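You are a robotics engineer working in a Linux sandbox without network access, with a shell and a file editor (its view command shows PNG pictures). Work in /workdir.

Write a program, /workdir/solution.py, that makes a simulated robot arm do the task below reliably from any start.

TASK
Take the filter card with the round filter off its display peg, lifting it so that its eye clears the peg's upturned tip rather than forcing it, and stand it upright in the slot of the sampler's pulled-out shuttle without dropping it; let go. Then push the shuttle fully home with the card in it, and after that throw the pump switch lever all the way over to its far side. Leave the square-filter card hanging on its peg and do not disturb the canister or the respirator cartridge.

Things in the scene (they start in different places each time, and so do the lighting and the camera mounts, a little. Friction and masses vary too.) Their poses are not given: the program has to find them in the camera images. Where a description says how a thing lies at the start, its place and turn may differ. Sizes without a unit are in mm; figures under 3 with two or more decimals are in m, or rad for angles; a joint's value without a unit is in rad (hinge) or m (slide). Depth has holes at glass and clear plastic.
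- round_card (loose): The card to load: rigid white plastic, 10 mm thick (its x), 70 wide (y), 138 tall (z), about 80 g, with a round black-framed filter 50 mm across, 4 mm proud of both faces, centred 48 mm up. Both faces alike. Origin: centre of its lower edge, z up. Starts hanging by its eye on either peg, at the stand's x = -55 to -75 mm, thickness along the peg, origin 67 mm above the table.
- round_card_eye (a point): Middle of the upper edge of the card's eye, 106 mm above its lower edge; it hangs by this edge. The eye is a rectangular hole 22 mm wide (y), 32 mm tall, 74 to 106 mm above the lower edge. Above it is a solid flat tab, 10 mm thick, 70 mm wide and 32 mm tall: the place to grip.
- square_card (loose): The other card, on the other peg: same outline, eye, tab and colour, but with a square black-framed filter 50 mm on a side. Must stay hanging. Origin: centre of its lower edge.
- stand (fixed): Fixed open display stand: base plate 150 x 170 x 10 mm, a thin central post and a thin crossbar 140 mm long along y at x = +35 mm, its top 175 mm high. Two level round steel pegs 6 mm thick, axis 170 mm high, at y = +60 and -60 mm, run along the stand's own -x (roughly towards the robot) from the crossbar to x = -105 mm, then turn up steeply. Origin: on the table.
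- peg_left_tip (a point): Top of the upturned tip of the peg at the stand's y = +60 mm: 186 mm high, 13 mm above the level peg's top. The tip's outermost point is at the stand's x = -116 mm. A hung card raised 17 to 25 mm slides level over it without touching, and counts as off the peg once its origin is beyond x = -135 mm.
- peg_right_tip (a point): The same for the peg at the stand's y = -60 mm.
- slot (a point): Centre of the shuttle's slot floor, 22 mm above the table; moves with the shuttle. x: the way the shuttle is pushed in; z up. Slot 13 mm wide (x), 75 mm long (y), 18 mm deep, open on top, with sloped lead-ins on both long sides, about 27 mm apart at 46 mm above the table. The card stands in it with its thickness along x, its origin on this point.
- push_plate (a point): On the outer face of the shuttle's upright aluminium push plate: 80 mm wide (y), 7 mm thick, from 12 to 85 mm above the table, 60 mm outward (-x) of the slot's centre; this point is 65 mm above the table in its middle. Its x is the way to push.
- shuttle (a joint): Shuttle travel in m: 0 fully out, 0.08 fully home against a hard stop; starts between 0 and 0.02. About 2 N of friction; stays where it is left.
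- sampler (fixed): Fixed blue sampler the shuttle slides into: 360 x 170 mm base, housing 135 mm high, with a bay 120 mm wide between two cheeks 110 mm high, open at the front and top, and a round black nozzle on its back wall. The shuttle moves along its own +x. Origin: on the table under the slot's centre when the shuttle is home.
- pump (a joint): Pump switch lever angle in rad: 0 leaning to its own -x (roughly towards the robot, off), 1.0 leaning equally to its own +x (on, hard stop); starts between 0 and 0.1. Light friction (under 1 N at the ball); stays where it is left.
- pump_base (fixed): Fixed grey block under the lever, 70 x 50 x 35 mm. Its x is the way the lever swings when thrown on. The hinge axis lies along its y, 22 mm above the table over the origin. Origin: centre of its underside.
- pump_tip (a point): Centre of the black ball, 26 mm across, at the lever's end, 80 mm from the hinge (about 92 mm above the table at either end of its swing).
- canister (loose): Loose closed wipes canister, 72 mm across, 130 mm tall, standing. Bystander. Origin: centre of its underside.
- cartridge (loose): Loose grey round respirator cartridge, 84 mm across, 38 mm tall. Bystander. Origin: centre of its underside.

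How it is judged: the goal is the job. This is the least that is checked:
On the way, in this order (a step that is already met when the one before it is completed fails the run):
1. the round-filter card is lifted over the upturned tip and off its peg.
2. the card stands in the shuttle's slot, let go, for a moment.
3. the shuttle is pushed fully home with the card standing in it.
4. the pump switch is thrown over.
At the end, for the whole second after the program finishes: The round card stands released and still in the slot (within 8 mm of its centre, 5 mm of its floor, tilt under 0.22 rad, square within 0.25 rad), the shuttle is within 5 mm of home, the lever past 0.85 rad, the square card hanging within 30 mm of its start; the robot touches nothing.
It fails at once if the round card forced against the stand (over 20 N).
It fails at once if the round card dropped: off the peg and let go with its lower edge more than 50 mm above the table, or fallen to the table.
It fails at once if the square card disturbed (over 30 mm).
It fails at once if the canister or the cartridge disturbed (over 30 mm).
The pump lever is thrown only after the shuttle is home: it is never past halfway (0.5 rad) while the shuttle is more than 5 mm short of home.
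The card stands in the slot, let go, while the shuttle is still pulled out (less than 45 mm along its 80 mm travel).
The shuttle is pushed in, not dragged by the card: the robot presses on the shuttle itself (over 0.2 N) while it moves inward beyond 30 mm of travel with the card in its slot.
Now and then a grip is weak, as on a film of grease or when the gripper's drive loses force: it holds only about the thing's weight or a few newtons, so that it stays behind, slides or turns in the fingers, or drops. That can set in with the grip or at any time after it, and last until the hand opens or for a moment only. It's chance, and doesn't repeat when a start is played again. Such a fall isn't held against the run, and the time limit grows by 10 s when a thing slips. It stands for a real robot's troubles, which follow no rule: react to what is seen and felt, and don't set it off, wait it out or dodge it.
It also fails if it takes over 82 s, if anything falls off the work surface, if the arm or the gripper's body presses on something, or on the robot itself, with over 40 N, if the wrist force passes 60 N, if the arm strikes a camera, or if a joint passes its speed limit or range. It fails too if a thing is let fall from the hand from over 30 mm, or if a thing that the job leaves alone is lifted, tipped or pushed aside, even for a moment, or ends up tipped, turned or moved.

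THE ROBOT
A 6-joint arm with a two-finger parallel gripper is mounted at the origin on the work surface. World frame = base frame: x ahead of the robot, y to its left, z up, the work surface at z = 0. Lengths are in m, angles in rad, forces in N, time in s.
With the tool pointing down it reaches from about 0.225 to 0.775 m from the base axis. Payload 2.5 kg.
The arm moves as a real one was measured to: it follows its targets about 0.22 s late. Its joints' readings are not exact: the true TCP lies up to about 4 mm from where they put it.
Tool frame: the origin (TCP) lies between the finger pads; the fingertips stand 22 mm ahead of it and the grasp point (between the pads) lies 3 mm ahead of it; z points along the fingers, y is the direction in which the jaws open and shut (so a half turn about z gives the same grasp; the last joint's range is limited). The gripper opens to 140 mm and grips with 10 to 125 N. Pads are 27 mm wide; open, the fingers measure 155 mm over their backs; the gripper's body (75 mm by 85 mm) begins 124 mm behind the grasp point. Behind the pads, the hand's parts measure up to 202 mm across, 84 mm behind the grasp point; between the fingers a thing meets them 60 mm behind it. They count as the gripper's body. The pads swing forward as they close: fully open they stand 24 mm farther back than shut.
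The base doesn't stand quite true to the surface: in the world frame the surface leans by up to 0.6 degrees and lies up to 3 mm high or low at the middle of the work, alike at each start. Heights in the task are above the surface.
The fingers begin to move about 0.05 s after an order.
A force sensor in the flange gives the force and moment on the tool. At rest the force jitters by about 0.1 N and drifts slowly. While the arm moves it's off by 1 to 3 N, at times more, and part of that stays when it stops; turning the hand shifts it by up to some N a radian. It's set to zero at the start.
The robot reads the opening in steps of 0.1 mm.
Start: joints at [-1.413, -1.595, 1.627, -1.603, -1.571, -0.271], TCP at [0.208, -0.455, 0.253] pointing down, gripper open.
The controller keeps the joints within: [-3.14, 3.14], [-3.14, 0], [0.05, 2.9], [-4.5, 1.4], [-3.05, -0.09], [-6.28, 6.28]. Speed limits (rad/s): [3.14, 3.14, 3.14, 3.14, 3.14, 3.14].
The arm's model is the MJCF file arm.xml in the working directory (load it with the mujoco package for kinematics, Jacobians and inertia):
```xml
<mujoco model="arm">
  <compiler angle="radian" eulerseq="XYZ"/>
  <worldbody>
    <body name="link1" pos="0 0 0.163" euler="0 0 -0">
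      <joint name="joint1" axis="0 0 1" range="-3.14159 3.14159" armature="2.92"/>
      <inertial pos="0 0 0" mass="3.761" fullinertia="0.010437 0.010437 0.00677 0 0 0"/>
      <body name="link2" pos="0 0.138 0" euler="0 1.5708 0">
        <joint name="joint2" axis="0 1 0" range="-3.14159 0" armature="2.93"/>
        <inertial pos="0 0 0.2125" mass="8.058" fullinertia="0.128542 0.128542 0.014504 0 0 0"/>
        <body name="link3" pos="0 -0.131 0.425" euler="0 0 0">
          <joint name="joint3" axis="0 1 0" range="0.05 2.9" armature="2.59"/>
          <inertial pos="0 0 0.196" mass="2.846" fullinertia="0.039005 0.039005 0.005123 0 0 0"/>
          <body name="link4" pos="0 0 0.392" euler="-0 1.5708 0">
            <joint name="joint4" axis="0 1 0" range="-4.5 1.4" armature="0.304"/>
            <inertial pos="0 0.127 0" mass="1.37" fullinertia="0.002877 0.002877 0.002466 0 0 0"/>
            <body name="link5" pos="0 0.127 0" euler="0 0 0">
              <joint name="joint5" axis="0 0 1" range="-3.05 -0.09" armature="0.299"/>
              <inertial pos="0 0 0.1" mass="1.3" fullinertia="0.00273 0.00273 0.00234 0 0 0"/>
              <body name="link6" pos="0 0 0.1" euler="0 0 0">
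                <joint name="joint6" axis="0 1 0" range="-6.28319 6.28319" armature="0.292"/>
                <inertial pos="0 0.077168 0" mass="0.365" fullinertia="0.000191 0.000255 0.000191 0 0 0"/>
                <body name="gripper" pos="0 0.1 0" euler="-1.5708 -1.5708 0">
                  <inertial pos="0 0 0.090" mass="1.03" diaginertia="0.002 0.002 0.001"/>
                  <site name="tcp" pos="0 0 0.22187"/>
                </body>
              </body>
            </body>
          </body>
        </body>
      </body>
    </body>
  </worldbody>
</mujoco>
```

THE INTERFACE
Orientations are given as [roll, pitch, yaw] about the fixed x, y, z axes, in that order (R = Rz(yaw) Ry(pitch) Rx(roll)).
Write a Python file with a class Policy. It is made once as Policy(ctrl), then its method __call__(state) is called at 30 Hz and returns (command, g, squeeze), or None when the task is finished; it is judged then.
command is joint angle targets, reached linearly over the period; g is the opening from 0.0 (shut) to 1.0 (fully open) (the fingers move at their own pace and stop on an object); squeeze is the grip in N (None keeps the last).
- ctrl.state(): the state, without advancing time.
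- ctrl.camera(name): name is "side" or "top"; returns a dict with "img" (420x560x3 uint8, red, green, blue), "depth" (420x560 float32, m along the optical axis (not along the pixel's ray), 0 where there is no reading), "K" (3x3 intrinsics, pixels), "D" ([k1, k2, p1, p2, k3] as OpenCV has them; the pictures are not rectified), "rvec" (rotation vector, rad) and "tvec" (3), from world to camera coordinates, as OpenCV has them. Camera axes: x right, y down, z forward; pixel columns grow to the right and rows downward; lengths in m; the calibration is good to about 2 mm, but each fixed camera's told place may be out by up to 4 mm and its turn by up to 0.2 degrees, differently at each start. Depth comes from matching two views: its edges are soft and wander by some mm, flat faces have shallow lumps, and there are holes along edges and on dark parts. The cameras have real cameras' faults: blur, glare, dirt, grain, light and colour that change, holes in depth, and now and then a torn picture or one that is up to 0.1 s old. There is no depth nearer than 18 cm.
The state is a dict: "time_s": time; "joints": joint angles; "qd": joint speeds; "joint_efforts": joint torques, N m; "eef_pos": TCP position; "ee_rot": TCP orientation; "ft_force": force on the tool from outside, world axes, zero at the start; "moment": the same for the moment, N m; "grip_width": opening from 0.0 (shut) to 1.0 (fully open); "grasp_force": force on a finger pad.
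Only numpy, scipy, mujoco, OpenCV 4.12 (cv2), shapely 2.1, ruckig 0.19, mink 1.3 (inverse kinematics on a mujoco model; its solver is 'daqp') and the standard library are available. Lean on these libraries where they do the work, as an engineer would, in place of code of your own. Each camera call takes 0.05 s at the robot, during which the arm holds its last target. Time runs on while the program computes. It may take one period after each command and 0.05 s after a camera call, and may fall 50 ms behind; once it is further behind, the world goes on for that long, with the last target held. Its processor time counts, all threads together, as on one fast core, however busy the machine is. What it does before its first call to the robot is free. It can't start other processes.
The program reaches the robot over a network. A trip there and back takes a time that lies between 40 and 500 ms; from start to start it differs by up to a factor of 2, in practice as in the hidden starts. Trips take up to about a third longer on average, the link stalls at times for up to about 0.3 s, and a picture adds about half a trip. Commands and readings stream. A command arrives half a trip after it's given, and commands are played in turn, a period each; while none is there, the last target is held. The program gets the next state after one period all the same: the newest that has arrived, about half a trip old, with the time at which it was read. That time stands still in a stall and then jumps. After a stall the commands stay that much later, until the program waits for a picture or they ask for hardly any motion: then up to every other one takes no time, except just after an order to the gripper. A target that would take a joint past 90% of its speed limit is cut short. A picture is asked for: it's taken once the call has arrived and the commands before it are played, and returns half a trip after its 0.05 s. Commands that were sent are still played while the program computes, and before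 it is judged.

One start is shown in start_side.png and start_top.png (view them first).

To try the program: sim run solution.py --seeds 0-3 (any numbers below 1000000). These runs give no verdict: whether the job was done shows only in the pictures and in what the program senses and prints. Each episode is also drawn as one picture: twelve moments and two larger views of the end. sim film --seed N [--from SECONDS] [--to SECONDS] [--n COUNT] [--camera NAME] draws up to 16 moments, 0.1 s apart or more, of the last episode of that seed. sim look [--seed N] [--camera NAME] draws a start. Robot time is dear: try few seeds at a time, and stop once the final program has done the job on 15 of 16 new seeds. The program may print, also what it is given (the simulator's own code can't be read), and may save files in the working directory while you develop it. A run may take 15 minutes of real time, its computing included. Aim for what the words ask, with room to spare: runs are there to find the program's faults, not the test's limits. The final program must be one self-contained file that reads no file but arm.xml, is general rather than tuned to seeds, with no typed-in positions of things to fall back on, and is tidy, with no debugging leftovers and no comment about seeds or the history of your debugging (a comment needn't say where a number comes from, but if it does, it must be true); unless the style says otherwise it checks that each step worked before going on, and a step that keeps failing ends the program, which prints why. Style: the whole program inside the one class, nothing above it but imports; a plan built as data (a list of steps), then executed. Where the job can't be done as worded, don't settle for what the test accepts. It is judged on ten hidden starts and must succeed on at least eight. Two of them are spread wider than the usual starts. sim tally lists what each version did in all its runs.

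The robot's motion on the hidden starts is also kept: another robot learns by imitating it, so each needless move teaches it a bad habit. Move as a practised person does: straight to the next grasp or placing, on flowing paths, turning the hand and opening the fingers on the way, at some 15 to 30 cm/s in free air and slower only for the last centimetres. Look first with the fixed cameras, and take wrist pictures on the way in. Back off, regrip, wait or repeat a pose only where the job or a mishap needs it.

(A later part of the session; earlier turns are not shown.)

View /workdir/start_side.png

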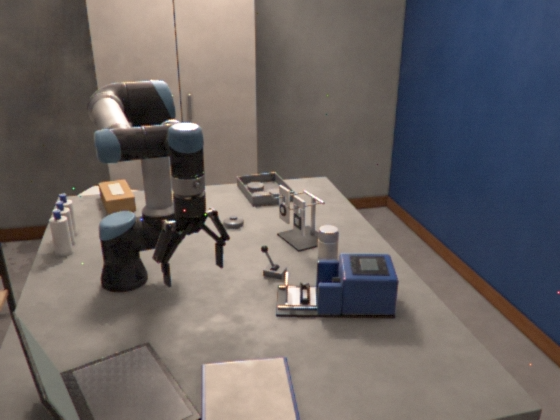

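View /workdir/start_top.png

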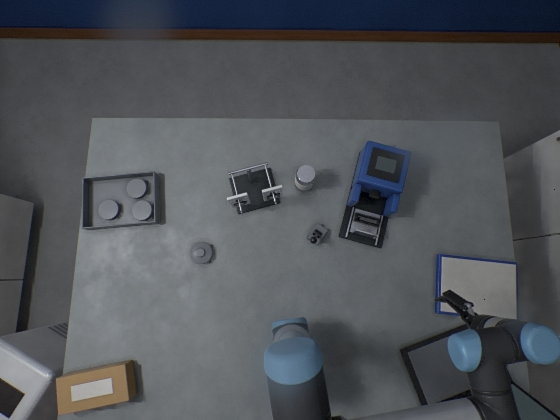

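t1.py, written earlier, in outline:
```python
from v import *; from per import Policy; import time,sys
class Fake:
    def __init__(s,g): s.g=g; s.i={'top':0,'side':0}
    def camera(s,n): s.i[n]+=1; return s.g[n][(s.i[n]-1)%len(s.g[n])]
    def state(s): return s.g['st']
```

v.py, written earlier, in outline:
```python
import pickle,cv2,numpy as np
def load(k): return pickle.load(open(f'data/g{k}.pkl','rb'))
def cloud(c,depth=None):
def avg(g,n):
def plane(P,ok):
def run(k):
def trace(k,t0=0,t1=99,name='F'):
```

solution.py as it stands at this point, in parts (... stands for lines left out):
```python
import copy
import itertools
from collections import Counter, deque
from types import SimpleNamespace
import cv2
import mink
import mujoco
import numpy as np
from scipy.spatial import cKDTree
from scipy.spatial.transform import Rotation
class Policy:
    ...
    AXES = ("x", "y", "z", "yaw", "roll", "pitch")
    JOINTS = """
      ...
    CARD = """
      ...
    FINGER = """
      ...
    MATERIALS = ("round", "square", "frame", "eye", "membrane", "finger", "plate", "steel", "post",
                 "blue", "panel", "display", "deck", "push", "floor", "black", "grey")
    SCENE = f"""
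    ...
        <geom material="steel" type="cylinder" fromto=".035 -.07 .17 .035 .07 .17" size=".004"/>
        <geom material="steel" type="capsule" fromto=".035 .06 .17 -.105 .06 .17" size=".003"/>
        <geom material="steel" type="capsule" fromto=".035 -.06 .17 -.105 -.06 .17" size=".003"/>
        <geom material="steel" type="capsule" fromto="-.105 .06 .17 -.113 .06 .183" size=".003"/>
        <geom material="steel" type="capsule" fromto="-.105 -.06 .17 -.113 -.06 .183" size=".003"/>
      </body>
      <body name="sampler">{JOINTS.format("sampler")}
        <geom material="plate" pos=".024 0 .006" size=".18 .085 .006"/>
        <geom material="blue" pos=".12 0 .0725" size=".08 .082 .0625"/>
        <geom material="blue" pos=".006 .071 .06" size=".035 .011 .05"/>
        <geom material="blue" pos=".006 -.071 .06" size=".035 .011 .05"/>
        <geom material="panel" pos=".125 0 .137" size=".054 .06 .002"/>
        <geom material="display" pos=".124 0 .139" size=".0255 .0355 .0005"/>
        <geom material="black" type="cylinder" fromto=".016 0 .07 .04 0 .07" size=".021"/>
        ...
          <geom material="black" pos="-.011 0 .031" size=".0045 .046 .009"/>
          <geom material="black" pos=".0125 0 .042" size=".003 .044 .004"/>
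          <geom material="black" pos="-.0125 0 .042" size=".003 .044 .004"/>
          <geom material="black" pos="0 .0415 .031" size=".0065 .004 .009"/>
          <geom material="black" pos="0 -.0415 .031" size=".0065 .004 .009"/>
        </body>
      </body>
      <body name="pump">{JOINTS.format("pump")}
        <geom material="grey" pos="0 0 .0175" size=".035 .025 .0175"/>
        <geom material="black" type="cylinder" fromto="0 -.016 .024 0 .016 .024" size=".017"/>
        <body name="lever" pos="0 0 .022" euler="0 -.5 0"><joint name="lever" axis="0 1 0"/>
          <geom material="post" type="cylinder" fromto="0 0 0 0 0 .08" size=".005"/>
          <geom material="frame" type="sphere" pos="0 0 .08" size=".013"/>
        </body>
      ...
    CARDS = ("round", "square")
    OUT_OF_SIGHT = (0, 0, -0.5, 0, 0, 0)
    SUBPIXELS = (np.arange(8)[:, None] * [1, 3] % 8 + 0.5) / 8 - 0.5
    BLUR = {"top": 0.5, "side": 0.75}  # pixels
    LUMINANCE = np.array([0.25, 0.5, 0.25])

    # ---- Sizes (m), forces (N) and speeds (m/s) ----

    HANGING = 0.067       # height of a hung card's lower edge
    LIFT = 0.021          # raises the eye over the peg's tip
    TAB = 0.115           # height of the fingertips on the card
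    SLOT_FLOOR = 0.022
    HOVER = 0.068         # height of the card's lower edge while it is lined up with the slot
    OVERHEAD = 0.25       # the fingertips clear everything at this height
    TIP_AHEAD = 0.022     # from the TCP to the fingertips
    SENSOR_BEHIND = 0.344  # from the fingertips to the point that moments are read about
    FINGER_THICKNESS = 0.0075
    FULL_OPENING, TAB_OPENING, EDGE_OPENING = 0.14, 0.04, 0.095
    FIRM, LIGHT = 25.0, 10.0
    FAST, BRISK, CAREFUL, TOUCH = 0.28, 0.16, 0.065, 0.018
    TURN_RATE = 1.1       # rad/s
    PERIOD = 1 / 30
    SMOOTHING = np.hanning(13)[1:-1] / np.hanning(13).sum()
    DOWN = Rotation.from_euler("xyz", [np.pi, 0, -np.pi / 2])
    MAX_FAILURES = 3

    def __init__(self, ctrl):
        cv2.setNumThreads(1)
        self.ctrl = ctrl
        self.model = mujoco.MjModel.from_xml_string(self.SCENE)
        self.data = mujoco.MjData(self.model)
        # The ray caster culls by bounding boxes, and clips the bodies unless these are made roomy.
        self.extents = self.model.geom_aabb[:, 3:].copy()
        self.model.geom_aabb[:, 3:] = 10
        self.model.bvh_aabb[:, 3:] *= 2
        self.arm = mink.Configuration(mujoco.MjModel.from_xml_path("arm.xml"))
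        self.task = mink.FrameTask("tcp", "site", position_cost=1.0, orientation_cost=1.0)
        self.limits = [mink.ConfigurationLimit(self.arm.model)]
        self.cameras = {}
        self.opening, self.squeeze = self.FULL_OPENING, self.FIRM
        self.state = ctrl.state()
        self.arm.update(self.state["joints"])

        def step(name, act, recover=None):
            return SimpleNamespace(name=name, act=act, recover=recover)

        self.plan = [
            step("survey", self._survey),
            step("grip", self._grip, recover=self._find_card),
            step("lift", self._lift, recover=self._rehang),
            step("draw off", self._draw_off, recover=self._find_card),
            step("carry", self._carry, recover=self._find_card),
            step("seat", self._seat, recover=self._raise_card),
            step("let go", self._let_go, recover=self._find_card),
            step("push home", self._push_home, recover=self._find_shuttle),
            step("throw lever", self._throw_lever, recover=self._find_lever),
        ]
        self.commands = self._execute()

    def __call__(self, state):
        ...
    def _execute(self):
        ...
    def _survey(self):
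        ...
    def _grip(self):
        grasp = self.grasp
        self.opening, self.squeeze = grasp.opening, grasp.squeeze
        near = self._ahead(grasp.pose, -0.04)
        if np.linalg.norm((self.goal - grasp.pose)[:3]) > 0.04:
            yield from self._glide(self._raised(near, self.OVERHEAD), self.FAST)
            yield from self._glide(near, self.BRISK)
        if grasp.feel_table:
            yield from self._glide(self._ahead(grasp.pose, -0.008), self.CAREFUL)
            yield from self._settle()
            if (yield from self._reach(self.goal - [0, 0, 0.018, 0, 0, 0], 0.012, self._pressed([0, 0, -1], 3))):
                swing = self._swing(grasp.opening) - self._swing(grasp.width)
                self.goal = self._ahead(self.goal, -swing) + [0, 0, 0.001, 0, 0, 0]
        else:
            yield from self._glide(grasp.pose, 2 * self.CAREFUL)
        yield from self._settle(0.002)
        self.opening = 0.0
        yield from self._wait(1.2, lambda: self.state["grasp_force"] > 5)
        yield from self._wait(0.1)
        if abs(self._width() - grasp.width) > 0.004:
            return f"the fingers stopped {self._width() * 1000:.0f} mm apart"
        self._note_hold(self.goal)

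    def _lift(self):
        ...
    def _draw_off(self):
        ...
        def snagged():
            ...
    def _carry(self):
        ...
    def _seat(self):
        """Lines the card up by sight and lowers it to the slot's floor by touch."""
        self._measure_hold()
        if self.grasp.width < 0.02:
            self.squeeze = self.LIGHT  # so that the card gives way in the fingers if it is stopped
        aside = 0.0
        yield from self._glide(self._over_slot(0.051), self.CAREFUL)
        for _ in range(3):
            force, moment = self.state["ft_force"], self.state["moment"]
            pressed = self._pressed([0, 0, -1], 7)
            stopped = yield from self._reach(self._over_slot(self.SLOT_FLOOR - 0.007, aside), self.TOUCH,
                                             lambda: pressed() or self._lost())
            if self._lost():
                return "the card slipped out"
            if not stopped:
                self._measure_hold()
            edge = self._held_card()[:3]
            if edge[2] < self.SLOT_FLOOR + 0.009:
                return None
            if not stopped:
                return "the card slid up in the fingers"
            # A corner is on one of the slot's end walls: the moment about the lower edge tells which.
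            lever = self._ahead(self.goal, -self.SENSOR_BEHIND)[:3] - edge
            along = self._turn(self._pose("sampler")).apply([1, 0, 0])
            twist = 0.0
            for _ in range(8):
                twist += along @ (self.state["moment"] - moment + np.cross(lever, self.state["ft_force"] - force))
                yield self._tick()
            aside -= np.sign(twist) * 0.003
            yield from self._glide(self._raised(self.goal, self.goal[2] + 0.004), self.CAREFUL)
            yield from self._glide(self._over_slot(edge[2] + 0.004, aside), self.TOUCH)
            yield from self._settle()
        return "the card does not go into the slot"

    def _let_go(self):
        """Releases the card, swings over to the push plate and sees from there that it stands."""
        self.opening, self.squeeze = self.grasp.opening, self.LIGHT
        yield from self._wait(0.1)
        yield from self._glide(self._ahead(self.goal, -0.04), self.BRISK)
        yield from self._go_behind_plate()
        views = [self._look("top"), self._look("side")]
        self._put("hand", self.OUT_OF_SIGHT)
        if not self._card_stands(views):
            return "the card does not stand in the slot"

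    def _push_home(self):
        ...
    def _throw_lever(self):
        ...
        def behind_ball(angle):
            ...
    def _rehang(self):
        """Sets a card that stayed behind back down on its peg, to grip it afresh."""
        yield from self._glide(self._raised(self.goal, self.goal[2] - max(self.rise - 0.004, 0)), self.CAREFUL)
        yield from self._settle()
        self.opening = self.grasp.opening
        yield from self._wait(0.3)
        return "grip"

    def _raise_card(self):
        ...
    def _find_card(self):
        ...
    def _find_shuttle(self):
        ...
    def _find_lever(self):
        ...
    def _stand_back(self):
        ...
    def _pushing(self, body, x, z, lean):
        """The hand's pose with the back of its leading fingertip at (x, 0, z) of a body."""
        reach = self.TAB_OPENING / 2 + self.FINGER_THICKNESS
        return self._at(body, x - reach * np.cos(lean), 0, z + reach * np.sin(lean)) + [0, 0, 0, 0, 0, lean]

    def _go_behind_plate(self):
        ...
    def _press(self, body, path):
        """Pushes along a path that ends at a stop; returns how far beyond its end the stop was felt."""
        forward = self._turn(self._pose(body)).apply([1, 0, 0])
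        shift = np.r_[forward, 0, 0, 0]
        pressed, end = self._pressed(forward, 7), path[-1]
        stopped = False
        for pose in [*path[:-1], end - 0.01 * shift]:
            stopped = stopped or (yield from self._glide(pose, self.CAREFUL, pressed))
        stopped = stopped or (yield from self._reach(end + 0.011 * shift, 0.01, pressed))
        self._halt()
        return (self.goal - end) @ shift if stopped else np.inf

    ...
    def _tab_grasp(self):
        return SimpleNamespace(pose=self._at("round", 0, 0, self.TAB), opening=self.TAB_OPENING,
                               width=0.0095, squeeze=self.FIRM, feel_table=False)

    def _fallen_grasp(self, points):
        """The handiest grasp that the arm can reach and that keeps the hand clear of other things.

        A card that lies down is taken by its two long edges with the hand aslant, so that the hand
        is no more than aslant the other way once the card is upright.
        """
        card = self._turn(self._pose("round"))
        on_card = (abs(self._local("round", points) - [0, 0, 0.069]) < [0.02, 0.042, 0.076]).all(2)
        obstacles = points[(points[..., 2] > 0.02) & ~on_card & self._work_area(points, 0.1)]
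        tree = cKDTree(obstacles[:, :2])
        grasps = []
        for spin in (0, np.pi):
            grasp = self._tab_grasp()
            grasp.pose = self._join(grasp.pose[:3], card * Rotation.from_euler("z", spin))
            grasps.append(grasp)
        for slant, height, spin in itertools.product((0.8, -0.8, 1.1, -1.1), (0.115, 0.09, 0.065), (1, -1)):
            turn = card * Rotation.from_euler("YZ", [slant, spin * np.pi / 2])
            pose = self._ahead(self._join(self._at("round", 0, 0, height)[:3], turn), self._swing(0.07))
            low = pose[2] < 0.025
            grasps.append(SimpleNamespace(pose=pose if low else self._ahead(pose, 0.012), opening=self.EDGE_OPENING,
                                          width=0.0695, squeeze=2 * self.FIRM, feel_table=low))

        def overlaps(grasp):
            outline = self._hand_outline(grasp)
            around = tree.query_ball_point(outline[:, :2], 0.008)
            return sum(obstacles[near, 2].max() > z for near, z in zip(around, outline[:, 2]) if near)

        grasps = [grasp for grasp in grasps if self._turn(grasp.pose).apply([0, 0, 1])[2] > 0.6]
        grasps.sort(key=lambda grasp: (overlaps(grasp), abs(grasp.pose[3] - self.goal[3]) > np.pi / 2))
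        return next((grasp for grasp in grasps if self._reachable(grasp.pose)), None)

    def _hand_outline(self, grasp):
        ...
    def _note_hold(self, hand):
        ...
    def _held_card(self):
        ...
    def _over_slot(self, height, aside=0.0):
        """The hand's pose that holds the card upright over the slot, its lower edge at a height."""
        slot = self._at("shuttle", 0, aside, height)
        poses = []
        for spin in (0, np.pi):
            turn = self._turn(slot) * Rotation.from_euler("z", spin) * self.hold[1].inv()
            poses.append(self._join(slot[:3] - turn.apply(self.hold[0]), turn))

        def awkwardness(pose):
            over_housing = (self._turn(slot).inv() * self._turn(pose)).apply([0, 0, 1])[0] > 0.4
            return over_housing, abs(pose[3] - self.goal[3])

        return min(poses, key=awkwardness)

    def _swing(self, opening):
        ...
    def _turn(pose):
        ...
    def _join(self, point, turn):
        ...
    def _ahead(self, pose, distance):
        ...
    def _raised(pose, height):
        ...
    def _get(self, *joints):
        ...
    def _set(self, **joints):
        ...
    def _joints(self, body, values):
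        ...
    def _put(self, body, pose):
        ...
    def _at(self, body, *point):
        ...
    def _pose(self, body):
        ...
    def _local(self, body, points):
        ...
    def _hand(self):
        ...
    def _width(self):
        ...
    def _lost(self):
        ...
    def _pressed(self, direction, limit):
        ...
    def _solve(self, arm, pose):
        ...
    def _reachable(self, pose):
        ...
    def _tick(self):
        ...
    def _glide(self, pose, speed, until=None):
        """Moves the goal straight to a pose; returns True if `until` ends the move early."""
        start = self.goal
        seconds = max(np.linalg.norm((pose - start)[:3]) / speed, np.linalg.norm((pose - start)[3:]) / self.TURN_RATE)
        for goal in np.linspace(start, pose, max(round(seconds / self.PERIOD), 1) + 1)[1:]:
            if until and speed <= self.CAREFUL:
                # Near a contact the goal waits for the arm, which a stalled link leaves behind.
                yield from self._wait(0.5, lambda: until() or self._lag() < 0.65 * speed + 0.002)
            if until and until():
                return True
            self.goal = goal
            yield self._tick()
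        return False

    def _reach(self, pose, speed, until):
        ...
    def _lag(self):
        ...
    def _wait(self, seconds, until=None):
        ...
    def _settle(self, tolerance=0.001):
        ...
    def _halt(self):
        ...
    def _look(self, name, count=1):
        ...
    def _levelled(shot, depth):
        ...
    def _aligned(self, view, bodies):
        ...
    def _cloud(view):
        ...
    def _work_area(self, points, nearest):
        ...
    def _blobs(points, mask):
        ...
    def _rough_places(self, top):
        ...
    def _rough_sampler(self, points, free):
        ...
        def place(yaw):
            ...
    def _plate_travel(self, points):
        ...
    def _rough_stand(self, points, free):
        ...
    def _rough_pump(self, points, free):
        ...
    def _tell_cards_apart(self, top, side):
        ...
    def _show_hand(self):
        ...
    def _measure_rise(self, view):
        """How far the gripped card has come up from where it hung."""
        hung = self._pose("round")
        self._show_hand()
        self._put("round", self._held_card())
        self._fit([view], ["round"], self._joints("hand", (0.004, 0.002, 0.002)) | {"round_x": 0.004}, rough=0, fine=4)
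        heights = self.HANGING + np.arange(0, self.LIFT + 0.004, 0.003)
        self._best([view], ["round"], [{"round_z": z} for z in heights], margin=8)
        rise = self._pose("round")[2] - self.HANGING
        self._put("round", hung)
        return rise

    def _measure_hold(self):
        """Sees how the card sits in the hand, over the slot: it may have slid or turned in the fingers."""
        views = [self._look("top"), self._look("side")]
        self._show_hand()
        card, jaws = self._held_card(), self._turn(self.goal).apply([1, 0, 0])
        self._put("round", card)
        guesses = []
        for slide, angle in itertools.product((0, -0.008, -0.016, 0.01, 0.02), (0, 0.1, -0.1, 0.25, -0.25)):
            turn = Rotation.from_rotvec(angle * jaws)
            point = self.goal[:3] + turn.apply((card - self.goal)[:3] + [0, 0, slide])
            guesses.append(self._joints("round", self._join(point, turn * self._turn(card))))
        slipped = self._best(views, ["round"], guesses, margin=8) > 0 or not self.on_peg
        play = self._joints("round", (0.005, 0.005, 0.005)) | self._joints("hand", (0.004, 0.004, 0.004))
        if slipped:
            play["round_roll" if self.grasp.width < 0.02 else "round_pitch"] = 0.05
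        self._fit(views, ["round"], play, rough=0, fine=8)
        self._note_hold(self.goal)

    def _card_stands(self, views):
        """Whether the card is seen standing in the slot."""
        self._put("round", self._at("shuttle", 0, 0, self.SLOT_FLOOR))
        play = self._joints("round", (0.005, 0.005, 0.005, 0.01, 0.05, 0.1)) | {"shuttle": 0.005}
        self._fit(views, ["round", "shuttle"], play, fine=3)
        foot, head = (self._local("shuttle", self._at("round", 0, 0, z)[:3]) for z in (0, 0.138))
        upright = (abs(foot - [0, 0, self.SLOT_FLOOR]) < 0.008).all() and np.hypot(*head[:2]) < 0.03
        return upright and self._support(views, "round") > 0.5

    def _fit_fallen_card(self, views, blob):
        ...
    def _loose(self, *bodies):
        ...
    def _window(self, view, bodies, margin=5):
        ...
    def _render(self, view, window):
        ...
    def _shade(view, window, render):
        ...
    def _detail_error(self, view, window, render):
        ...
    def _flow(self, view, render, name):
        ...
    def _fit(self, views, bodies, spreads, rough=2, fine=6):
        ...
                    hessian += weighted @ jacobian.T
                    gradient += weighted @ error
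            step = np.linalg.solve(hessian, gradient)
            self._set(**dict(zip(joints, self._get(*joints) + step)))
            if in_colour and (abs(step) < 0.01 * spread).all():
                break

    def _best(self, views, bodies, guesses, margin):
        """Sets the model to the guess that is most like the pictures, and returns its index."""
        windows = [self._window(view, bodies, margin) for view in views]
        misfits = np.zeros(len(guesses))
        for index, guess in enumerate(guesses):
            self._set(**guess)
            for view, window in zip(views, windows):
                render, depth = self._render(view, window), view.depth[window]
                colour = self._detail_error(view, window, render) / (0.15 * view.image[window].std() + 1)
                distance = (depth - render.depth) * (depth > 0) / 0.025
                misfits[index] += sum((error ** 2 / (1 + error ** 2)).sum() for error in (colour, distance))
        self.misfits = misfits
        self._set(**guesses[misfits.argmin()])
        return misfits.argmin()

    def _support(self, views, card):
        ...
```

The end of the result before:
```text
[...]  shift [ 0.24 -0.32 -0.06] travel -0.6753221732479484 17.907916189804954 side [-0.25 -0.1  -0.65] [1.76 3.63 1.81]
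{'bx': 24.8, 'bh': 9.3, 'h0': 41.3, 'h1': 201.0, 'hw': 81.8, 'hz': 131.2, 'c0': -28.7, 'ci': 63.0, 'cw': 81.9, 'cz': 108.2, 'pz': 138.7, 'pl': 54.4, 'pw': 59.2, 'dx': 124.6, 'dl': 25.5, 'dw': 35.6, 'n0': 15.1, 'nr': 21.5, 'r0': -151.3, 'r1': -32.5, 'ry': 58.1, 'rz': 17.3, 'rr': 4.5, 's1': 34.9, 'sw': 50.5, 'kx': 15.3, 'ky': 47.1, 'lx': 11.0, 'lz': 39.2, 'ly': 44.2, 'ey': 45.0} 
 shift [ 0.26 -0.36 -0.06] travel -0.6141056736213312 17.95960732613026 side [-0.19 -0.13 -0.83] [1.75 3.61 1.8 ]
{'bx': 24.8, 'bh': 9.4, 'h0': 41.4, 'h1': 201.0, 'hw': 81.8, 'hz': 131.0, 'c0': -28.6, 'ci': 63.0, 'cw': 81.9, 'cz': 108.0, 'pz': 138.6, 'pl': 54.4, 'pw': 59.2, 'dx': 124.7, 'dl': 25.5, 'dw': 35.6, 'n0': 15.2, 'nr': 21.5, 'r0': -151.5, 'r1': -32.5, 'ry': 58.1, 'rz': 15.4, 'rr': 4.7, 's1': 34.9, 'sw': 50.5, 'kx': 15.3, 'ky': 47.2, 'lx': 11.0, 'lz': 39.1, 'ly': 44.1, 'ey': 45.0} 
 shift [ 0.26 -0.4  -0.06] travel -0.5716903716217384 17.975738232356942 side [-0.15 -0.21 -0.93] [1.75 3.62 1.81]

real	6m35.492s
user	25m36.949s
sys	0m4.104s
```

```bash
cd /workdir; python - <<'E'
s=open('solution.py').read()
def rep(a,b):
    global s
    assert s.count(a)==1,(s.count(a),a)
    s=s.replace(a,b)
a=s.index('<geom material="plate" pos=".024');b=s.index('<body name="pump">')
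s=s[:a]+'''<geom material="plate" pos=".025 0 .005" size=".18 .085 .005"/>
        <geom material="blue" pos=".121 0 .07" size=".08 .082 .061"/>
        <geom material="blue" pos=".007 .0725 .059" size=".036 .0095 .049"/>
        <geom material="blue" pos=".007 -.0725 .059" size=".036 .0095 .049"/>
        <geom material="panel" pos=".125 0 .134" size=".0545 .0595 .003"/>
        <geom material="display" pos=".125 0 .137" size=".0255 .0355 .0005"/>
        <geom material="black" type="cylinder" fromto=".015 0 .07 .045 0 .07" size=".0215"/>
        <geom material="steel" type="cylinder" fromto="-.151 .058 .015 -.032 .058 .015" size=".0045"/>
        <geom material="steel" type="cylinder" fromto="-.151 -.058 .015 -.032 -.058 .015" size=".0045"/>
        <body name="shuttle" pos="-.08 0 0"><joint name="shuttle" type="slide" axis="1 0 0"/>
          <geom material="deck" pos="-.0125 0 .017" size=".0475 .05 .005"/>
          <geom material="push" pos="-.0565 0 .0485" size=".0035 .04 .0365"/>
          <geom material="floor" pos="0 0 .022" size=".0065 .0375 .0002"/>
          <geom material="black" pos=".011 0 .031" size=".0045 .046 .009"/>
          <geom material="black" pos="-.011 0 .031" size=".0045 .046 .009"/>
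          <geom material="black" pos=".011 0 .04" size=".005 .044 .002" euler="0 -.7 0"/>
          <geom material="black" pos="-.011 0 .04" size=".005 .044 .002" euler="0 .7 0"/>
          <geom material="black" pos="0 .0415 .031" size=".0065 .004 .009"/>
          <geom material="black" pos="0 -.0415 .031" size=".0065 .004 .009"/>
        </body>
      </body>
      '''+s[b:]
a=s.index('    def _measure_hold');b=s.index('    def _card_stands')
s=s[:a]+'''    def _measure_hold(self):
        """Sees how the card sits in the hand, over the slot: it may have slid or turned in the fingers."""
        views = [self._look("top"), self._look("side")]
        by_tab = self.grasp.width < 0.02
        self._show_hand()
        self._put("round", self._held_card())
        play = self._joints("round", (0.005, 0.005, 0.005)) | self._joints("hand", (0.004, 0.004, 0.004))
        self._fit(views, ["round"], play, rough=0, fine=4)
        card, jaws = self._pose("round"), self._turn(self.goal).apply([1, 0, 0])
        guesses = []
        for slide, angle in itertools.product((0, -0.008, -0.016, 0.01, 0.02), (0, 0.1, -0.1, 0.25, -0.25)):
            turn = Rotation.from_rotvec(angle * jaws)
            point = self.goal[:3] + turn.apply((card - self.goal)[:3] + [0, 0, slide])
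            guesses.append(self._joints("round", self._join(point, turn * self._turn(card))))
        if self._best(views, ["round"], guesses, margin=8, head_start=10) > 0 or not self.on_peg:
            play["round_roll" if by_tab else "round_pitch"] = 0.05
        self._fit(views, ["round"], play, rough=0)
        self._note_hold(self.goal)

'''+s[b:]
rep('''    def _best(self, views, bodies, guesses, margin):
        """Sets the model to the guess that is most like the pictures, and returns its index."""''','''    def _best(self, views, bodies, guesses, margin, head_start=0.0):
        """Sets the model to the guess that is most like the pictures, and returns its index.

        Misfit is counted roughly in wrong pixels; the first guess is let off `head_start` of them.
        """''')
rep("        misfits = np.zeros(len(guesses))\n","        misfits = np.zeros(len(guesses))\n        misfits[0] = -head_start\n")
open('solution.py','w').write(s)
E
cat > t11.py <<'E'
from t1 import Fake,np,time
from v import run
from solution import Policy
from scipy.spatial.transform import Rotation as Ro
import sys
def replay(k):
    r=run(k);ids=sorted({i for n,i,c in r['pic']})
    def feed(i): return Fake({'st':r['st'][ids[i]-1],**{n:[c for m,j,c in r['pic'] if m==n and j==ids[i]] for n in('top','side')}})
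    p=Policy(feed(0));p(p.state);return r,ids,feed,p
if __name__=='__main__':
  for k,truth in eval(sys.argv[1]):
    r,ids,feed,p=replay(k)
    p._note_hold(p.grasp.pose);hold=p.hold
    g=[c[1] for c in r['cmd'] if c[6]=='seat'][-1];p.goal=h=r['cmd'][ids[2]-2][1]
    zc=min(c[1][2] for c in r['cmd'] if c[6]=='let go') if 0 else g[2]
    for dz,roll in((0,0),(.012,0),(-.015,0),(0,.08),(0,-.18),(.006,.3))[:int(sys.argv[2])]:
        p.ctrl=feed(2);R=Ro.from_euler('x',roll);p.hold=(R.apply(hold[0]+[0,0,dz]),R*hold[1]);p.goal=h;t=time.process_time()
        p._measure_hold();t=time.process_time()-t;p.goal=g;c=p._held_card();e=p._local('shuttle',c[:3])*1e3
        print(k,dz,roll,'err y %.1f z %.1f'%(e[1]-truth,e[2]-22),'roll %.1f'%np.degrees(c[4]),'best',p.misfits.argmin(),'%.0f'%(p.misfits[1:].min()-p.misfits[0]),'t %.2f'%t)
E
OPENBLAS_NUM_THREADS=1 python t11.py "[(5,2.2),(6,1.5),(3,1.8),(4,1.1)]" 6
```

```text
5 0 0 err y -2.3 z -9.3 roll 0.0 best 0 64 t 0.53
5 0.012 0 err y -2.4 z -8.8 roll 0.0 best 0 8 t 0.54
5 -0.015 0 err y 0.3 z -10.1 roll 1.2 best 16 -46 t 0.54
5 0 0.08 err y 5.3 z -10.4 roll 4.6 best 0 43 t 0.59
5 0 -0.18 err y -1.8 z -8.8 roll 0.5 best 1 -76 t 0.54
5 0.006 0.3 err y 7.3 z -12.3 roll 5.0 best 2 -106 t 0.60
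6 0 0 err y -3.9 z -10.0 roll -1.4 best 0 32 t 0.61
6 0.012 0 err y -2.8 z -11.8 roll -0.4 best 10 -47 t 0.60
6 -0.015 0 err y -2.6 z -9.4 roll -0.3 best 15 -29 t 0.59
6 0 0.08 err y 1.2 z -6.5 roll 3.2 best 0 27 t 0.56
6 0 -0.18 err y -1.4 z -8.3 roll -0.2 best 1 -34 t 0.54
6 0.006 0.3 err y -2.6 z -10.0 roll -0.3 best 9 -138 t 0.56
3 0 0 err y -1.6 z -5.8 roll 0.6 best 0 102 t 0.63
3 0.012 0 err y -0.5 z -6.4 roll 1.6 best 5 -5 t 0.66
3 -0.015 0 err y -0.7 z -6.8 roll 1.5 best 15 -99 t 0.64
3 0 0.08 err y 2.9 z -5.3 roll 5.2 best 0 73 t 0.68
3 0 -0.18 err y -1.1 z -5.0 roll 0.9 best 1 -52 t 0.60
3 0.006 0.3 err y 3.8 z -8.7 roll 5.1 best 7 -142 t 0.72
4 0 0 err y -1.2 z -11.0 roll 0.0 best 0 48 t 0.57
4 0.012 0 err y -1.0 z -10.0 roll 0.0 best 0 65 t 0.56
4 -0.015 0 err y -1.5 z -11.2 roll -0.3 best 15 -88 t 0.56
4 0 0.08 err y 5.5 z -10.8 roll 4.6 best 0 43 t 0.59
4 0 -0.18 err y -1.4 z -10.3 roll -0.3 best 3 -70 t 0.57
4 0.006 0.3 err y -1.7 z -10.7 roll -0.4 best 4 -113 t 0.54
```

```bash
cd /workdir; cat > ed.py <<'E'
s=open('solution.py').read()
def rep(a,b):
    global s
    assert s.count(a)==1,(s.count(a),a)
    s=s.replace(a,b)
def between(a,b,new):
    global s
    i=s.index(a);j=s.index(b,i);s=s[:i]+new+s[j:]
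def save(): open('solution.py','w').write(s)
E
python - <<'E'
from ed import *
rep('''    FIRM, LIGHT = 25.0, 10.0
    FAST, BRISK, CAREFUL, TOUCH = 0.28, 0.16, 0.065, 0.018
''','''    TAB_SQUEEZE = 10.0    # light, so that a card that is stopped gives way in the fingers
    EDGE_SQUEEZE = 30.0
    FAST, BRISK, CAREFUL, TOUCH, CREEP = 0.28, 0.16, 0.065, 0.018, 0.007
    MAX_LEAD = 0.55       # s of travel by which the goal may be ahead of the hand near a contact
''')
rep("self.FULL_OPENING, self.FIRM","self.FULL_OPENING, self.TAB_SQUEEZE")
rep("squeeze=self.FIRM","squeeze=self.TAB_SQUEEZE");rep("squeeze=2 * self.FIRM","squeeze=self.EDGE_SQUEEZE")
rep('''        if self.grasp.width < 0.02:
            self.squeeze = self.LIGHT  # so that the card gives way in the fingers if it is stopped
''','''        speed = self.TOUCH if self.grasp.by_tab else self.CREEP
''')
rep("aside), self.TOUCH,\n","aside), speed,\n")
rep("width=0.0095, squeeze","by_tab=True, width=0.0095, squeeze");rep("width=0.0695, squeeze","by_tab=False, width=0.0695, squeeze")
rep("self.opening, self.squeeze = self.grasp.opening, self.LIGHT","self.opening = self.grasp.opening")
rep("self._lag() < 0.65 * speed + 0.002","self._lag() < self.MAX_LEAD * speed")
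rep("[0, 0, 0.018, 0, 0, 0], 0.012,","[0, 0, 0.018, 0, 0, 0], self.CREEP,")
rep("end - 0.01 * shift]","end - self.doubt * shift]");rep("end + 0.011 * shift, 0.01, pressed","end + 0.012 * shift, self.CREEP, pressed")
rep('''        return self._at(body, x - reach * np.cos(lean), 0, z + reach * np.sin(lean)) + [0, 0, 0, 0, 0, lean]''','''        pose = self._at(body, x - reach * np.cos(lean), 0, z + reach * np.sin(lean))
        return pose + np.r_[-self.hand_error, 0, 0, lean]''')
rep('''        self.state = ctrl.state()
        self.arm''','''        self.hand_error, self.doubt = np.zeros(3), 0.008  # where the hand is seen less where it is sent
        self.state = ctrl.state()
        self.arm''')
between('    def _measure_hold','    def _card_stands','''    def _measure_hold(self):
        """Sees how the card sits in the hand, over the slot: it may have slid or turned in the fingers."""
        views = [self._look("top"), self._look("side")]
        expected, jaws = self._held_card(), self._turn(self.goal).apply([1, 0, 0])
        self._show_hand()
        self._put("round", expected)
        play = self._joints("round", (0.005, 0.005, 0.005)) | self._joints("hand", (0.004, 0.004, 0.004))
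        self._fit(views, ["round"], play, rough=0, fine=3)
        card = self._pose("round")
        guesses = []
        for slide, angle in itertools.product((0, -0.012, 0.015), (0, 0.14, -0.14, 0.3, -0.3)):
            turn = Rotation.from_rotvec(angle * jaws)
            point = self.goal[:3] + turn.apply((card - self.goal)[:3] + [0, 0, slide])
            guesses.append(self._joints("round", self._join(point, turn * self._turn(card))))
        self._best(views, ["round"], guesses, margin=8, head_start=10)
        self._fit(views, ["round"], play | {"round_roll" if self.grasp.by_tab else "round_pitch": 0.05}, rough=0)
        self._note_hold(self.goal)
        if self.grasp.by_tab:
            # The jaws centre the card, so what it is out across them is the hand's own error.
            self.hand_error, self.doubt = jaws * ((self._pose("round") - self.goal)[:3] @ jaws), 0.003

''')
save()
E
sed -i 's/; s.squeeze = 25//' probe.txt; cat solution.py logger.txt probe.txt > dev.py; sim run dev.py --seeds 4-11 | grep -v "drawn\|printed"
```

```text
seed 4: ran (30.47 s, 1.77 s of it while the program computed)
  peaks (forces smoothed over 0.04 s; joint_speed as a share of its limit): {'wrist_N': 21.9, 'joint_speed': 0.36}
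    run 7
    2.0 survey peak 0 w 140.0 ev 1.55 shuttle [17.6] origin [ 0.2  1.7 -1.6]
    6.2 grip peak 5 w 9.5 
    7.3 lift peak 3 w 9.5 rise 21 [144.1 123.7 104.4  85.   63.2  39.   14.7   0.   16.7]
    9.2 draw off peak 3 w 9.5 
    11.7 carry peak 4 w 9.5 
      hold [-3.9  2.  -1.2] [ 0.   2.6 -0. ] best 0 -155.99975640860862
    15.0 seat peak 7 w 9.5 edge [ 0.1 -0.1 22.9]
      walls [ 1.  -3.8] card y off centre 1.4
      support 0.96
    20.2 let go peak 21 w 40.1 foot [-0.5  1.8 20.2] shuttle [17.8]
      miss 0.8 w 39.9
    23.0 push home peak 11 w 39.9 
      miss 3.5 w 39.9
    29.1 throw lever peak 24 w 39.9 
    29.1 s: card loaded, shuttle home, pump on.
seed 5: ran (31.35 s, 1.51 s of it while the program computed)
  peaks (forces smoothed over 0.04 s; joint_speed as a share of its limit): {'wrist_N': 32.45, 'joint_speed': 0.4}
    run 10
    2.2 survey peak 0 w 140.0 ev 1.37 shuttle [10.1] origin [ 0.4  0.2 -0.4]
    7.0 grip peak 4 w 9.4 
    8.3 lift peak 3 w 9.4 rise 21 [68.8 67.  61.8 57.  42.1 25.5 11.9  0.   5.6]
    10.4 draw off peak 3 w 9.4 
    13.1 carry peak 4 w 9.4 
      hold [-2.3  1.  -2.5] [-0.   0.4 -0. ] best 0 -67.50977984671545
    16.6 seat peak 8 w 9.4 edge [-0. -0. 20.]
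      walls [ 0.2 -1.9] card y off centre 0.8
      support 0.95
    21.2 let go peak 34 w 40.1 foot [ 0.  -1.1 20.2] shuttle [11.4]
      miss 0.9 w 39.9
    24.2 push home peak 7 w 39.9 
      miss 2.5 w 39.9
    29.9 throw lever peak 26 w 39.9 
    29.9 s: card loaded, shuttle home, pump on.
seed 6: ran (32.22 s, 1.6 s of it while the program computed)
  peaks (forces smoothed over 0.04 s; joint_speed as a share of its limit): {'wrist_N': 30.25, 'joint_speed': 0.38}
    run 8
    1.8 survey peak 0 w 140.0 ev 2.18 shuttle [3.6] origin [ 1.1  1.2 -2.8]
    6.6 grip peak 4 w 9.5 
    7.8 lift peak 2 w 9.5 rise 21 [142.3 133.6 121.4  97.6  81.8  50.8  20.9   0.   11.7]
    10.1 draw off peak 2 w 9.5 
    12.7 carry peak 4 w 9.5 
      hold [-0.4 -0.  -0. ] [0.  1.5 0. ] best 0 -70.53250943618013
    16.4 seat peak 13 w 9.5 edge [ 0.3 -0.2 21. ]
      walls [ 2.1 -3. ] card y off centre 0.5
      support 0.90
    22.1 let go peak 31 w 40.1 foot [-1.8  0.  20.7] shuttle [4.6]
      miss -0.0 w 39.9
    24.9 push home peak 15 w 39.9 
      miss 3.9 w 39.9
    30.8 throw lever peak 32 w 39.9 
    30.8 s: card loaded, shuttle home, pump on.
seed 7: ran (31.11 s, 2.05 s of it while the program computed)
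  peaks (forces smoothed over 0.04 s; joint_speed as a share of its limit): {'wrist_N': 23.78, 'joint_speed': 0.35}
    run 9
    2.3 survey peak 1 w 140.0 ev -1.11 shuttle [15.7] origin [-1.1  1.4  1.1]
    6.1 grip peak 3 w 9.5 
    7.2 lift peak 3 w 9.5 rise 18 [106.6  89.5  71.5  52.9  32.4  10.2   0.    1.9  16.6]
    9.3 draw off peak 3 w 9.5 
    11.7 carry peak 3 w 9.5 
      hold [-2.7  0.8 -0.3] [-0.   0.1  0. ] best 0 -167.2355095983164
    15.2 seat peak 12 w 9.5 edge [ 0.1 -0.  22.1]
      walls [ 1.6 -3.3] card y off centre 0.9
      support 0.93
    20.5 let go peak 23 w 39.9 foot [-1.1  1.5 20.5] shuttle [16.]
      miss 0.6 w 39.9
    23.4 push home peak 10 w 39.9 
      miss 3.1 w 39.9
    29.7 throw lever peak 26 w 39.9 
    29.7 s: card loaded, shuttle home, pump on.
seed 8: ran (33.09 s, 1.71 s of it while the program computed)
  peaks (forces smoothed over 0.04 s; joint_speed as a share of its limit): {'wrist_N': 29.21, 'joint_speed': 0.41}
    run 11
    2.2 survey peak 0 w 140.0 ev -2.16 shuttle [11.6] origin [ 0.1 -1.2 -0.3]
    7.1 grip peak 4 w 9.5 
    8.3 lift peak 2 w 9.5 rise 21 [216.1 207.3 194.8 166.4 130.8  83.7  34.    0.   34.7]
    10.7 draw off peak 4 w 9.5 
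    13.6 carry peak 5 w 9.5 
      hold [-0.9  1.7 -0.8] [ 0.   1.2 -0. ] best 0 -91.02341507968595
    17.0 seat peak 11 w 9.5 edge [ 0.3 -0.2 21.2]
      walls [ 0.6 -4.4] card y off centre 1.9
      support 1.00
    22.6 let go peak 26 w 40.1 foot [-0.6 -0.  20.2] shuttle [12.]
      miss 0.3 w 39.9
    25.5 push home peak 13 w 39.9 
      miss 3.0 w 39.9
    31.7 throw lever peak 32 w 39.9 
    31.7 s: card loaded, shuttle home, pump on.
seed 9: ran (31.45 s, 1.87 s of it while the program computed)
  peaks (forces smoothed over 0.04 s; joint_speed as a share of its limit): {'wrist_N': 24.88, 'joint_speed': 0.43}
    run 12
    2.2 survey peak 0 w 140.0 ev 1.03 shuttle [13.6] origin [-3.3  1.2 -1.2]
    6.1 grip peak 3 w 9.5 
    7.3 lift peak 3 w 9.5 rise 21 [223.3 208.3 189.4 165.9 132.3  93.2  44.3   0.   35.5]
    9.7 draw off peak 3 w 9.5 
    11.9 carry peak 4 w 9.5 
      hold [-0.4  2.1 -3. ] [ 0.   0.3 -0. ] best 0 -81.70154022003953
    15.4 seat peak 10 w 9.5 edge [ 0.2 -0.2 20.4]
      walls [ 2.  -3.1] card y off centre 0.6
      support 0.97
    21.0 let go peak 25 w 40.1 foot [ 0.   0.2 20.9] shuttle [14.5]
      miss -0.2 w 39.9
    23.8 push home peak 12 w 39.9 
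      miss 3.0 w 39.9
    30.1 throw lever peak 28 w 39.9 
    30.1 s: card loaded, shuttle home, pump on.
seed 10: ran (31.83 s, 1.69 s of it while the program computed)
  peaks (forces smoothed over 0.04 s; joint_speed as a share of its limit): {'wrist_N': 28.19, 'joint_speed': 0.43}
    run 13
    2.3 survey peak 0 w 140.0 ev 1.50 shuttle [14.6] origin [-0.2  1.4  1.2]
    6.2 grip peak 4 w 9.4 
    7.4 lift peak 2 w 9.4 rise 21 [148.1 131.9 116.   97.4  71.5  44.5  17.4   0.   20.2]
    9.3 draw off peak 3 w 9.4 
    11.5 carry peak 3 w 9.4 
      hold [-2.2  1.2 -4.4] [ 0.   0.4 -0. ] best 0 -71.56848728161754
    15.3 seat peak 7 w 9.4 edge [ 0.1 -0.1 19.4]
      walls [ 2.4 -2.8] card y off centre 0.2
      support 0.85
    21.1 let go peak 29 w 40.1 foot [ 0.2 -2.2 18.4] shuttle [15.]
      miss 0.5 w 39.9
    23.9 push home peak 9 w 39.9 
      miss 1.7 w 39.9
    30.4 throw lever peak 26 w 39.9 
    30.4 s: card loaded, shuttle home, pump on.
seed 11: ran (33.15 s, 1.51 s of it while the program computed)
  peaks (forces smoothed over 0.04 s; joint_speed as a share of its limit): {'wrist_N': 26.82, 'joint_speed': 0.39}
    run 14
    2.0 survey peak 0 w 140.0 ev 0.64 shuttle [9.6] origin [1.5 0.8 3.1]
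    6.7 grip peak 6 w 9.4 
    7.9 lift peak 3 w 9.4 rise 15 [21.1 18.7 12.5  9.8  5.3  0.   2.2  4.4  9.7]
    10.0 draw off peak 3 w 9.4 
    13.1 carry peak 3 w 9.4 
      hold [-4.5  2.4 -0.4] [-0.   0.5 -0. ] best 0 -64.28278974301907
    16.7 seat peak 11 w 9.5 edge [ 0.   0.  22.1]
      walls [ 0.8 -4.4] card y off centre 1.8
      support 0.94
    22.4 let go peak 28 w 39.9 foot [-1.   3.  21.2] shuttle [9.9]
      miss -0.5 w 39.9
    25.2 push home peak 10 w 39.9 
      miss 3.7 w 39.9
    31.8 throw lever peak 27 w 39.9 
    31.8 s: card loaded, shuttle home, pump on.
8 run
```

```bash
cd /workdir; python - <<'E'
from ed import *
rep('''    HOVER = 0.068 ''','''    SLOT_ASIDE = -0.001   # the slot's middle as found by touch, along its y from where it is seen
    HOVER = 0.068 ''')
rep('self._at("shuttle", 0, aside, height)','self._at("shuttle", 0, self.SLOT_ASIDE + aside, height)')
rep("self._over_slot(0.051)","self._over_slot(0.047)")
rep('''            pressed = self._pressed([0, 0, -1], 7)
            stopped = yield from self._reach(self._over_slot(self.SLOT_FLOOR - 0.007, aside), speed,
                                             lambda: pressed() or self._lost())
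''','''            pressed = self._pressed([0, 0, -1], 7)

            def ended():
                return pressed() or self._lost()

            yield from self._glide(self._over_slot(self.SLOT_FLOOR + 0.001, aside), speed, ended)
            stopped = yield from self._reach(self._over_slot(self.SLOT_FLOOR - 0.007, aside), self.CREEP, ended)
''')
rep('''        heights = self.HANGING + np.arange(0, self.LIFT + 0.004, 0.003)
        self._best([view], ["round"], [{"round_z": z} for z in heights], margin=8)''','''        heights = self.HANGING + np.linspace(self.LIFT, 0, 7)
        self._best([view], ["round"], [{"round_z": z} for z in heights], margin=8, head_start=8)''')
rep('''        self._fit(views, ["round"], play | {"round_roll" if self.grasp.by_tab else "round_pitch": 0.05}, rough=0)
''','''        swing = "round_roll" if self.grasp.by_tab else "round_pitch"
        self._fit(views, ["round"], play | {swing: 0.05}, rough=0)
        upright = self._joints("round", expected)[swing]
        if abs(self._get(swing)[0] - upright) < 0.05:  # less than the pictures can tell
            self._set(**{swing: upright})
''')
save()
E
cat > inject.txt <<'E'
class Policy(Logged):
    def __call__(s, st):
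        r = super().__call__(st)
        if r is None: return r
        if not hasattr(s, 'n'): s.n = 0
        if s.now == STEP or 0 < s.n:
            s.n += 1
            if T0 * 30 <= s.n < (T0 + DUR) * 30: r = (r[0], 0.014 / 0.14, r[2])
        return r
    def _fallen_grasp(s, pts):
        g = super()._fallen_grasp(pts); c = s._pose('round')
        print('  card', c[:3]*1e3, np.degrees(c[3:]), s.misfits, 'grasp', g and (g.pose[:3]*1e3, np.degrees(g.pose[3:]), g.by_tab, g.feel_table)); return g
E
inj(){ cat solution.py logger.txt inject.txt > dev.py; echo "STEP,T0,DUR='$1',$2,$3" >> dev.py; sim run dev.py --seeds $4 | grep -v "printed"; }; declare -f inj > inj.sh
inj carry 0.6 0.3 12-13; inj lift 0.03 0.9 14
```

```text
seed 12: ran (15.23 s, 1.6 s of it while the program computed)
  peaks (forces smoothed over 0.04 s; joint_speed as a share of its limit): {'wrist_N': 6.67, 'joint_speed': 0.33}
    run 15
    1.8 survey peak 0 w 140.0 ev -0.76 shuttle [17.2] origin [-3.   0.6 -1.6]
    5.8 grip peak 6 w 9.5 
    6.9 lift peak 3 w 9.5 rise 21 [  0.   26.7  53.7  87.2 112.9 139.4 158.1]
    8.9 draw off peak 3 w 9.5 
    10.0 carry peak 3 w 2.3 
    10.0 s: 'carry' failed: the card slipped out
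      card [475.4  -7.2  30.1] [-136.2  -89.7 -134.7] [667.4 756.4] grasp None
    Stopping: the card cannot be found.
seed 13: ran (16.69 s, 1.68 s of it while the program computed)
  peaks (forces smoothed over 0.04 s; joint_speed as a share of its limit): {'wrist_N': 6.71, 'joint_speed': 0.3}
    run 16
    1.9 survey peak 0 w 140.0 ev 0.57 shuttle [1.6] origin [-2.5 -1.1  2.6]
    6.3 grip peak 5 w 9.4 
    7.5 lift peak 3 w 9.4 rise 21 [  0.   15.8  30.2  50.7  72.2  93.6 108. ]
    9.5 draw off peak 3 w 9.4 
    10.6 carry peak 4 w 1.3 
    10.6 s: 'carry' failed: the card slipped out
      card [584.4  52.3   8.9] [127.4  -0.9 -90.3] [2293.4 1999.9] grasp None
    Stopping: the card cannot be found.
seed 12 drawn, picture: /workdir/pics/film_65_12.png
seed 13 drawn, picture: /workdir/pics/film_65_13.png
2 run
seed 14: ran (34.29 s, 1.82 s of it while the program computed)
  peaks (forces smoothed over 0.04 s; joint_speed as a share of its limit): {'wrist_N': 26.9, 'joint_speed': 0.4}
    run 17
    2.2 survey peak 0 w 140.0 ev -1.46 shuttle [11.] origin [-0.5 -1.1 -1.1]
    6.8 grip peak 4 w 9.5 
    8.0 lift peak 2 w 9.0 rise 0 [154.1 147.4 126.6 103.9  63.3  10.5   0. ]
    8.0 s: 'lift' failed: the card rose only 0 mm
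    10.0 grip peak 2 w 9.4 
    11.2 lift peak 2 w 9.4 rise 21 [  0.   28.4  59.9 101.8 135.2 170.2 202.3]
    13.5 draw off peak 4 w 9.4 
    16.3 carry peak 4 w 9.4 
      hold [-2.9 -2.7 -3. ] [0. 0. 0.] best 0 -32.579321727263505
    20.6 seat peak 7 w 9.4 edge [ 0.3 -1.  18.5]
      support 0.97
    22.7 let go peak 19 w 40.1 foot [ 0.3 -1.2 20.4] shuttle [11.4]
      miss 0.1 w 39.9
    25.6 push home peak 9 w 39.9 
      miss 4.0 w 39.9
    32.9 throw lever peak 29 w 39.9 
    32.9 s: card loaded, shuttle home, pump on.
seed 14 drawn, picture: /workdir/pics/film_66_14.png
1 run
```

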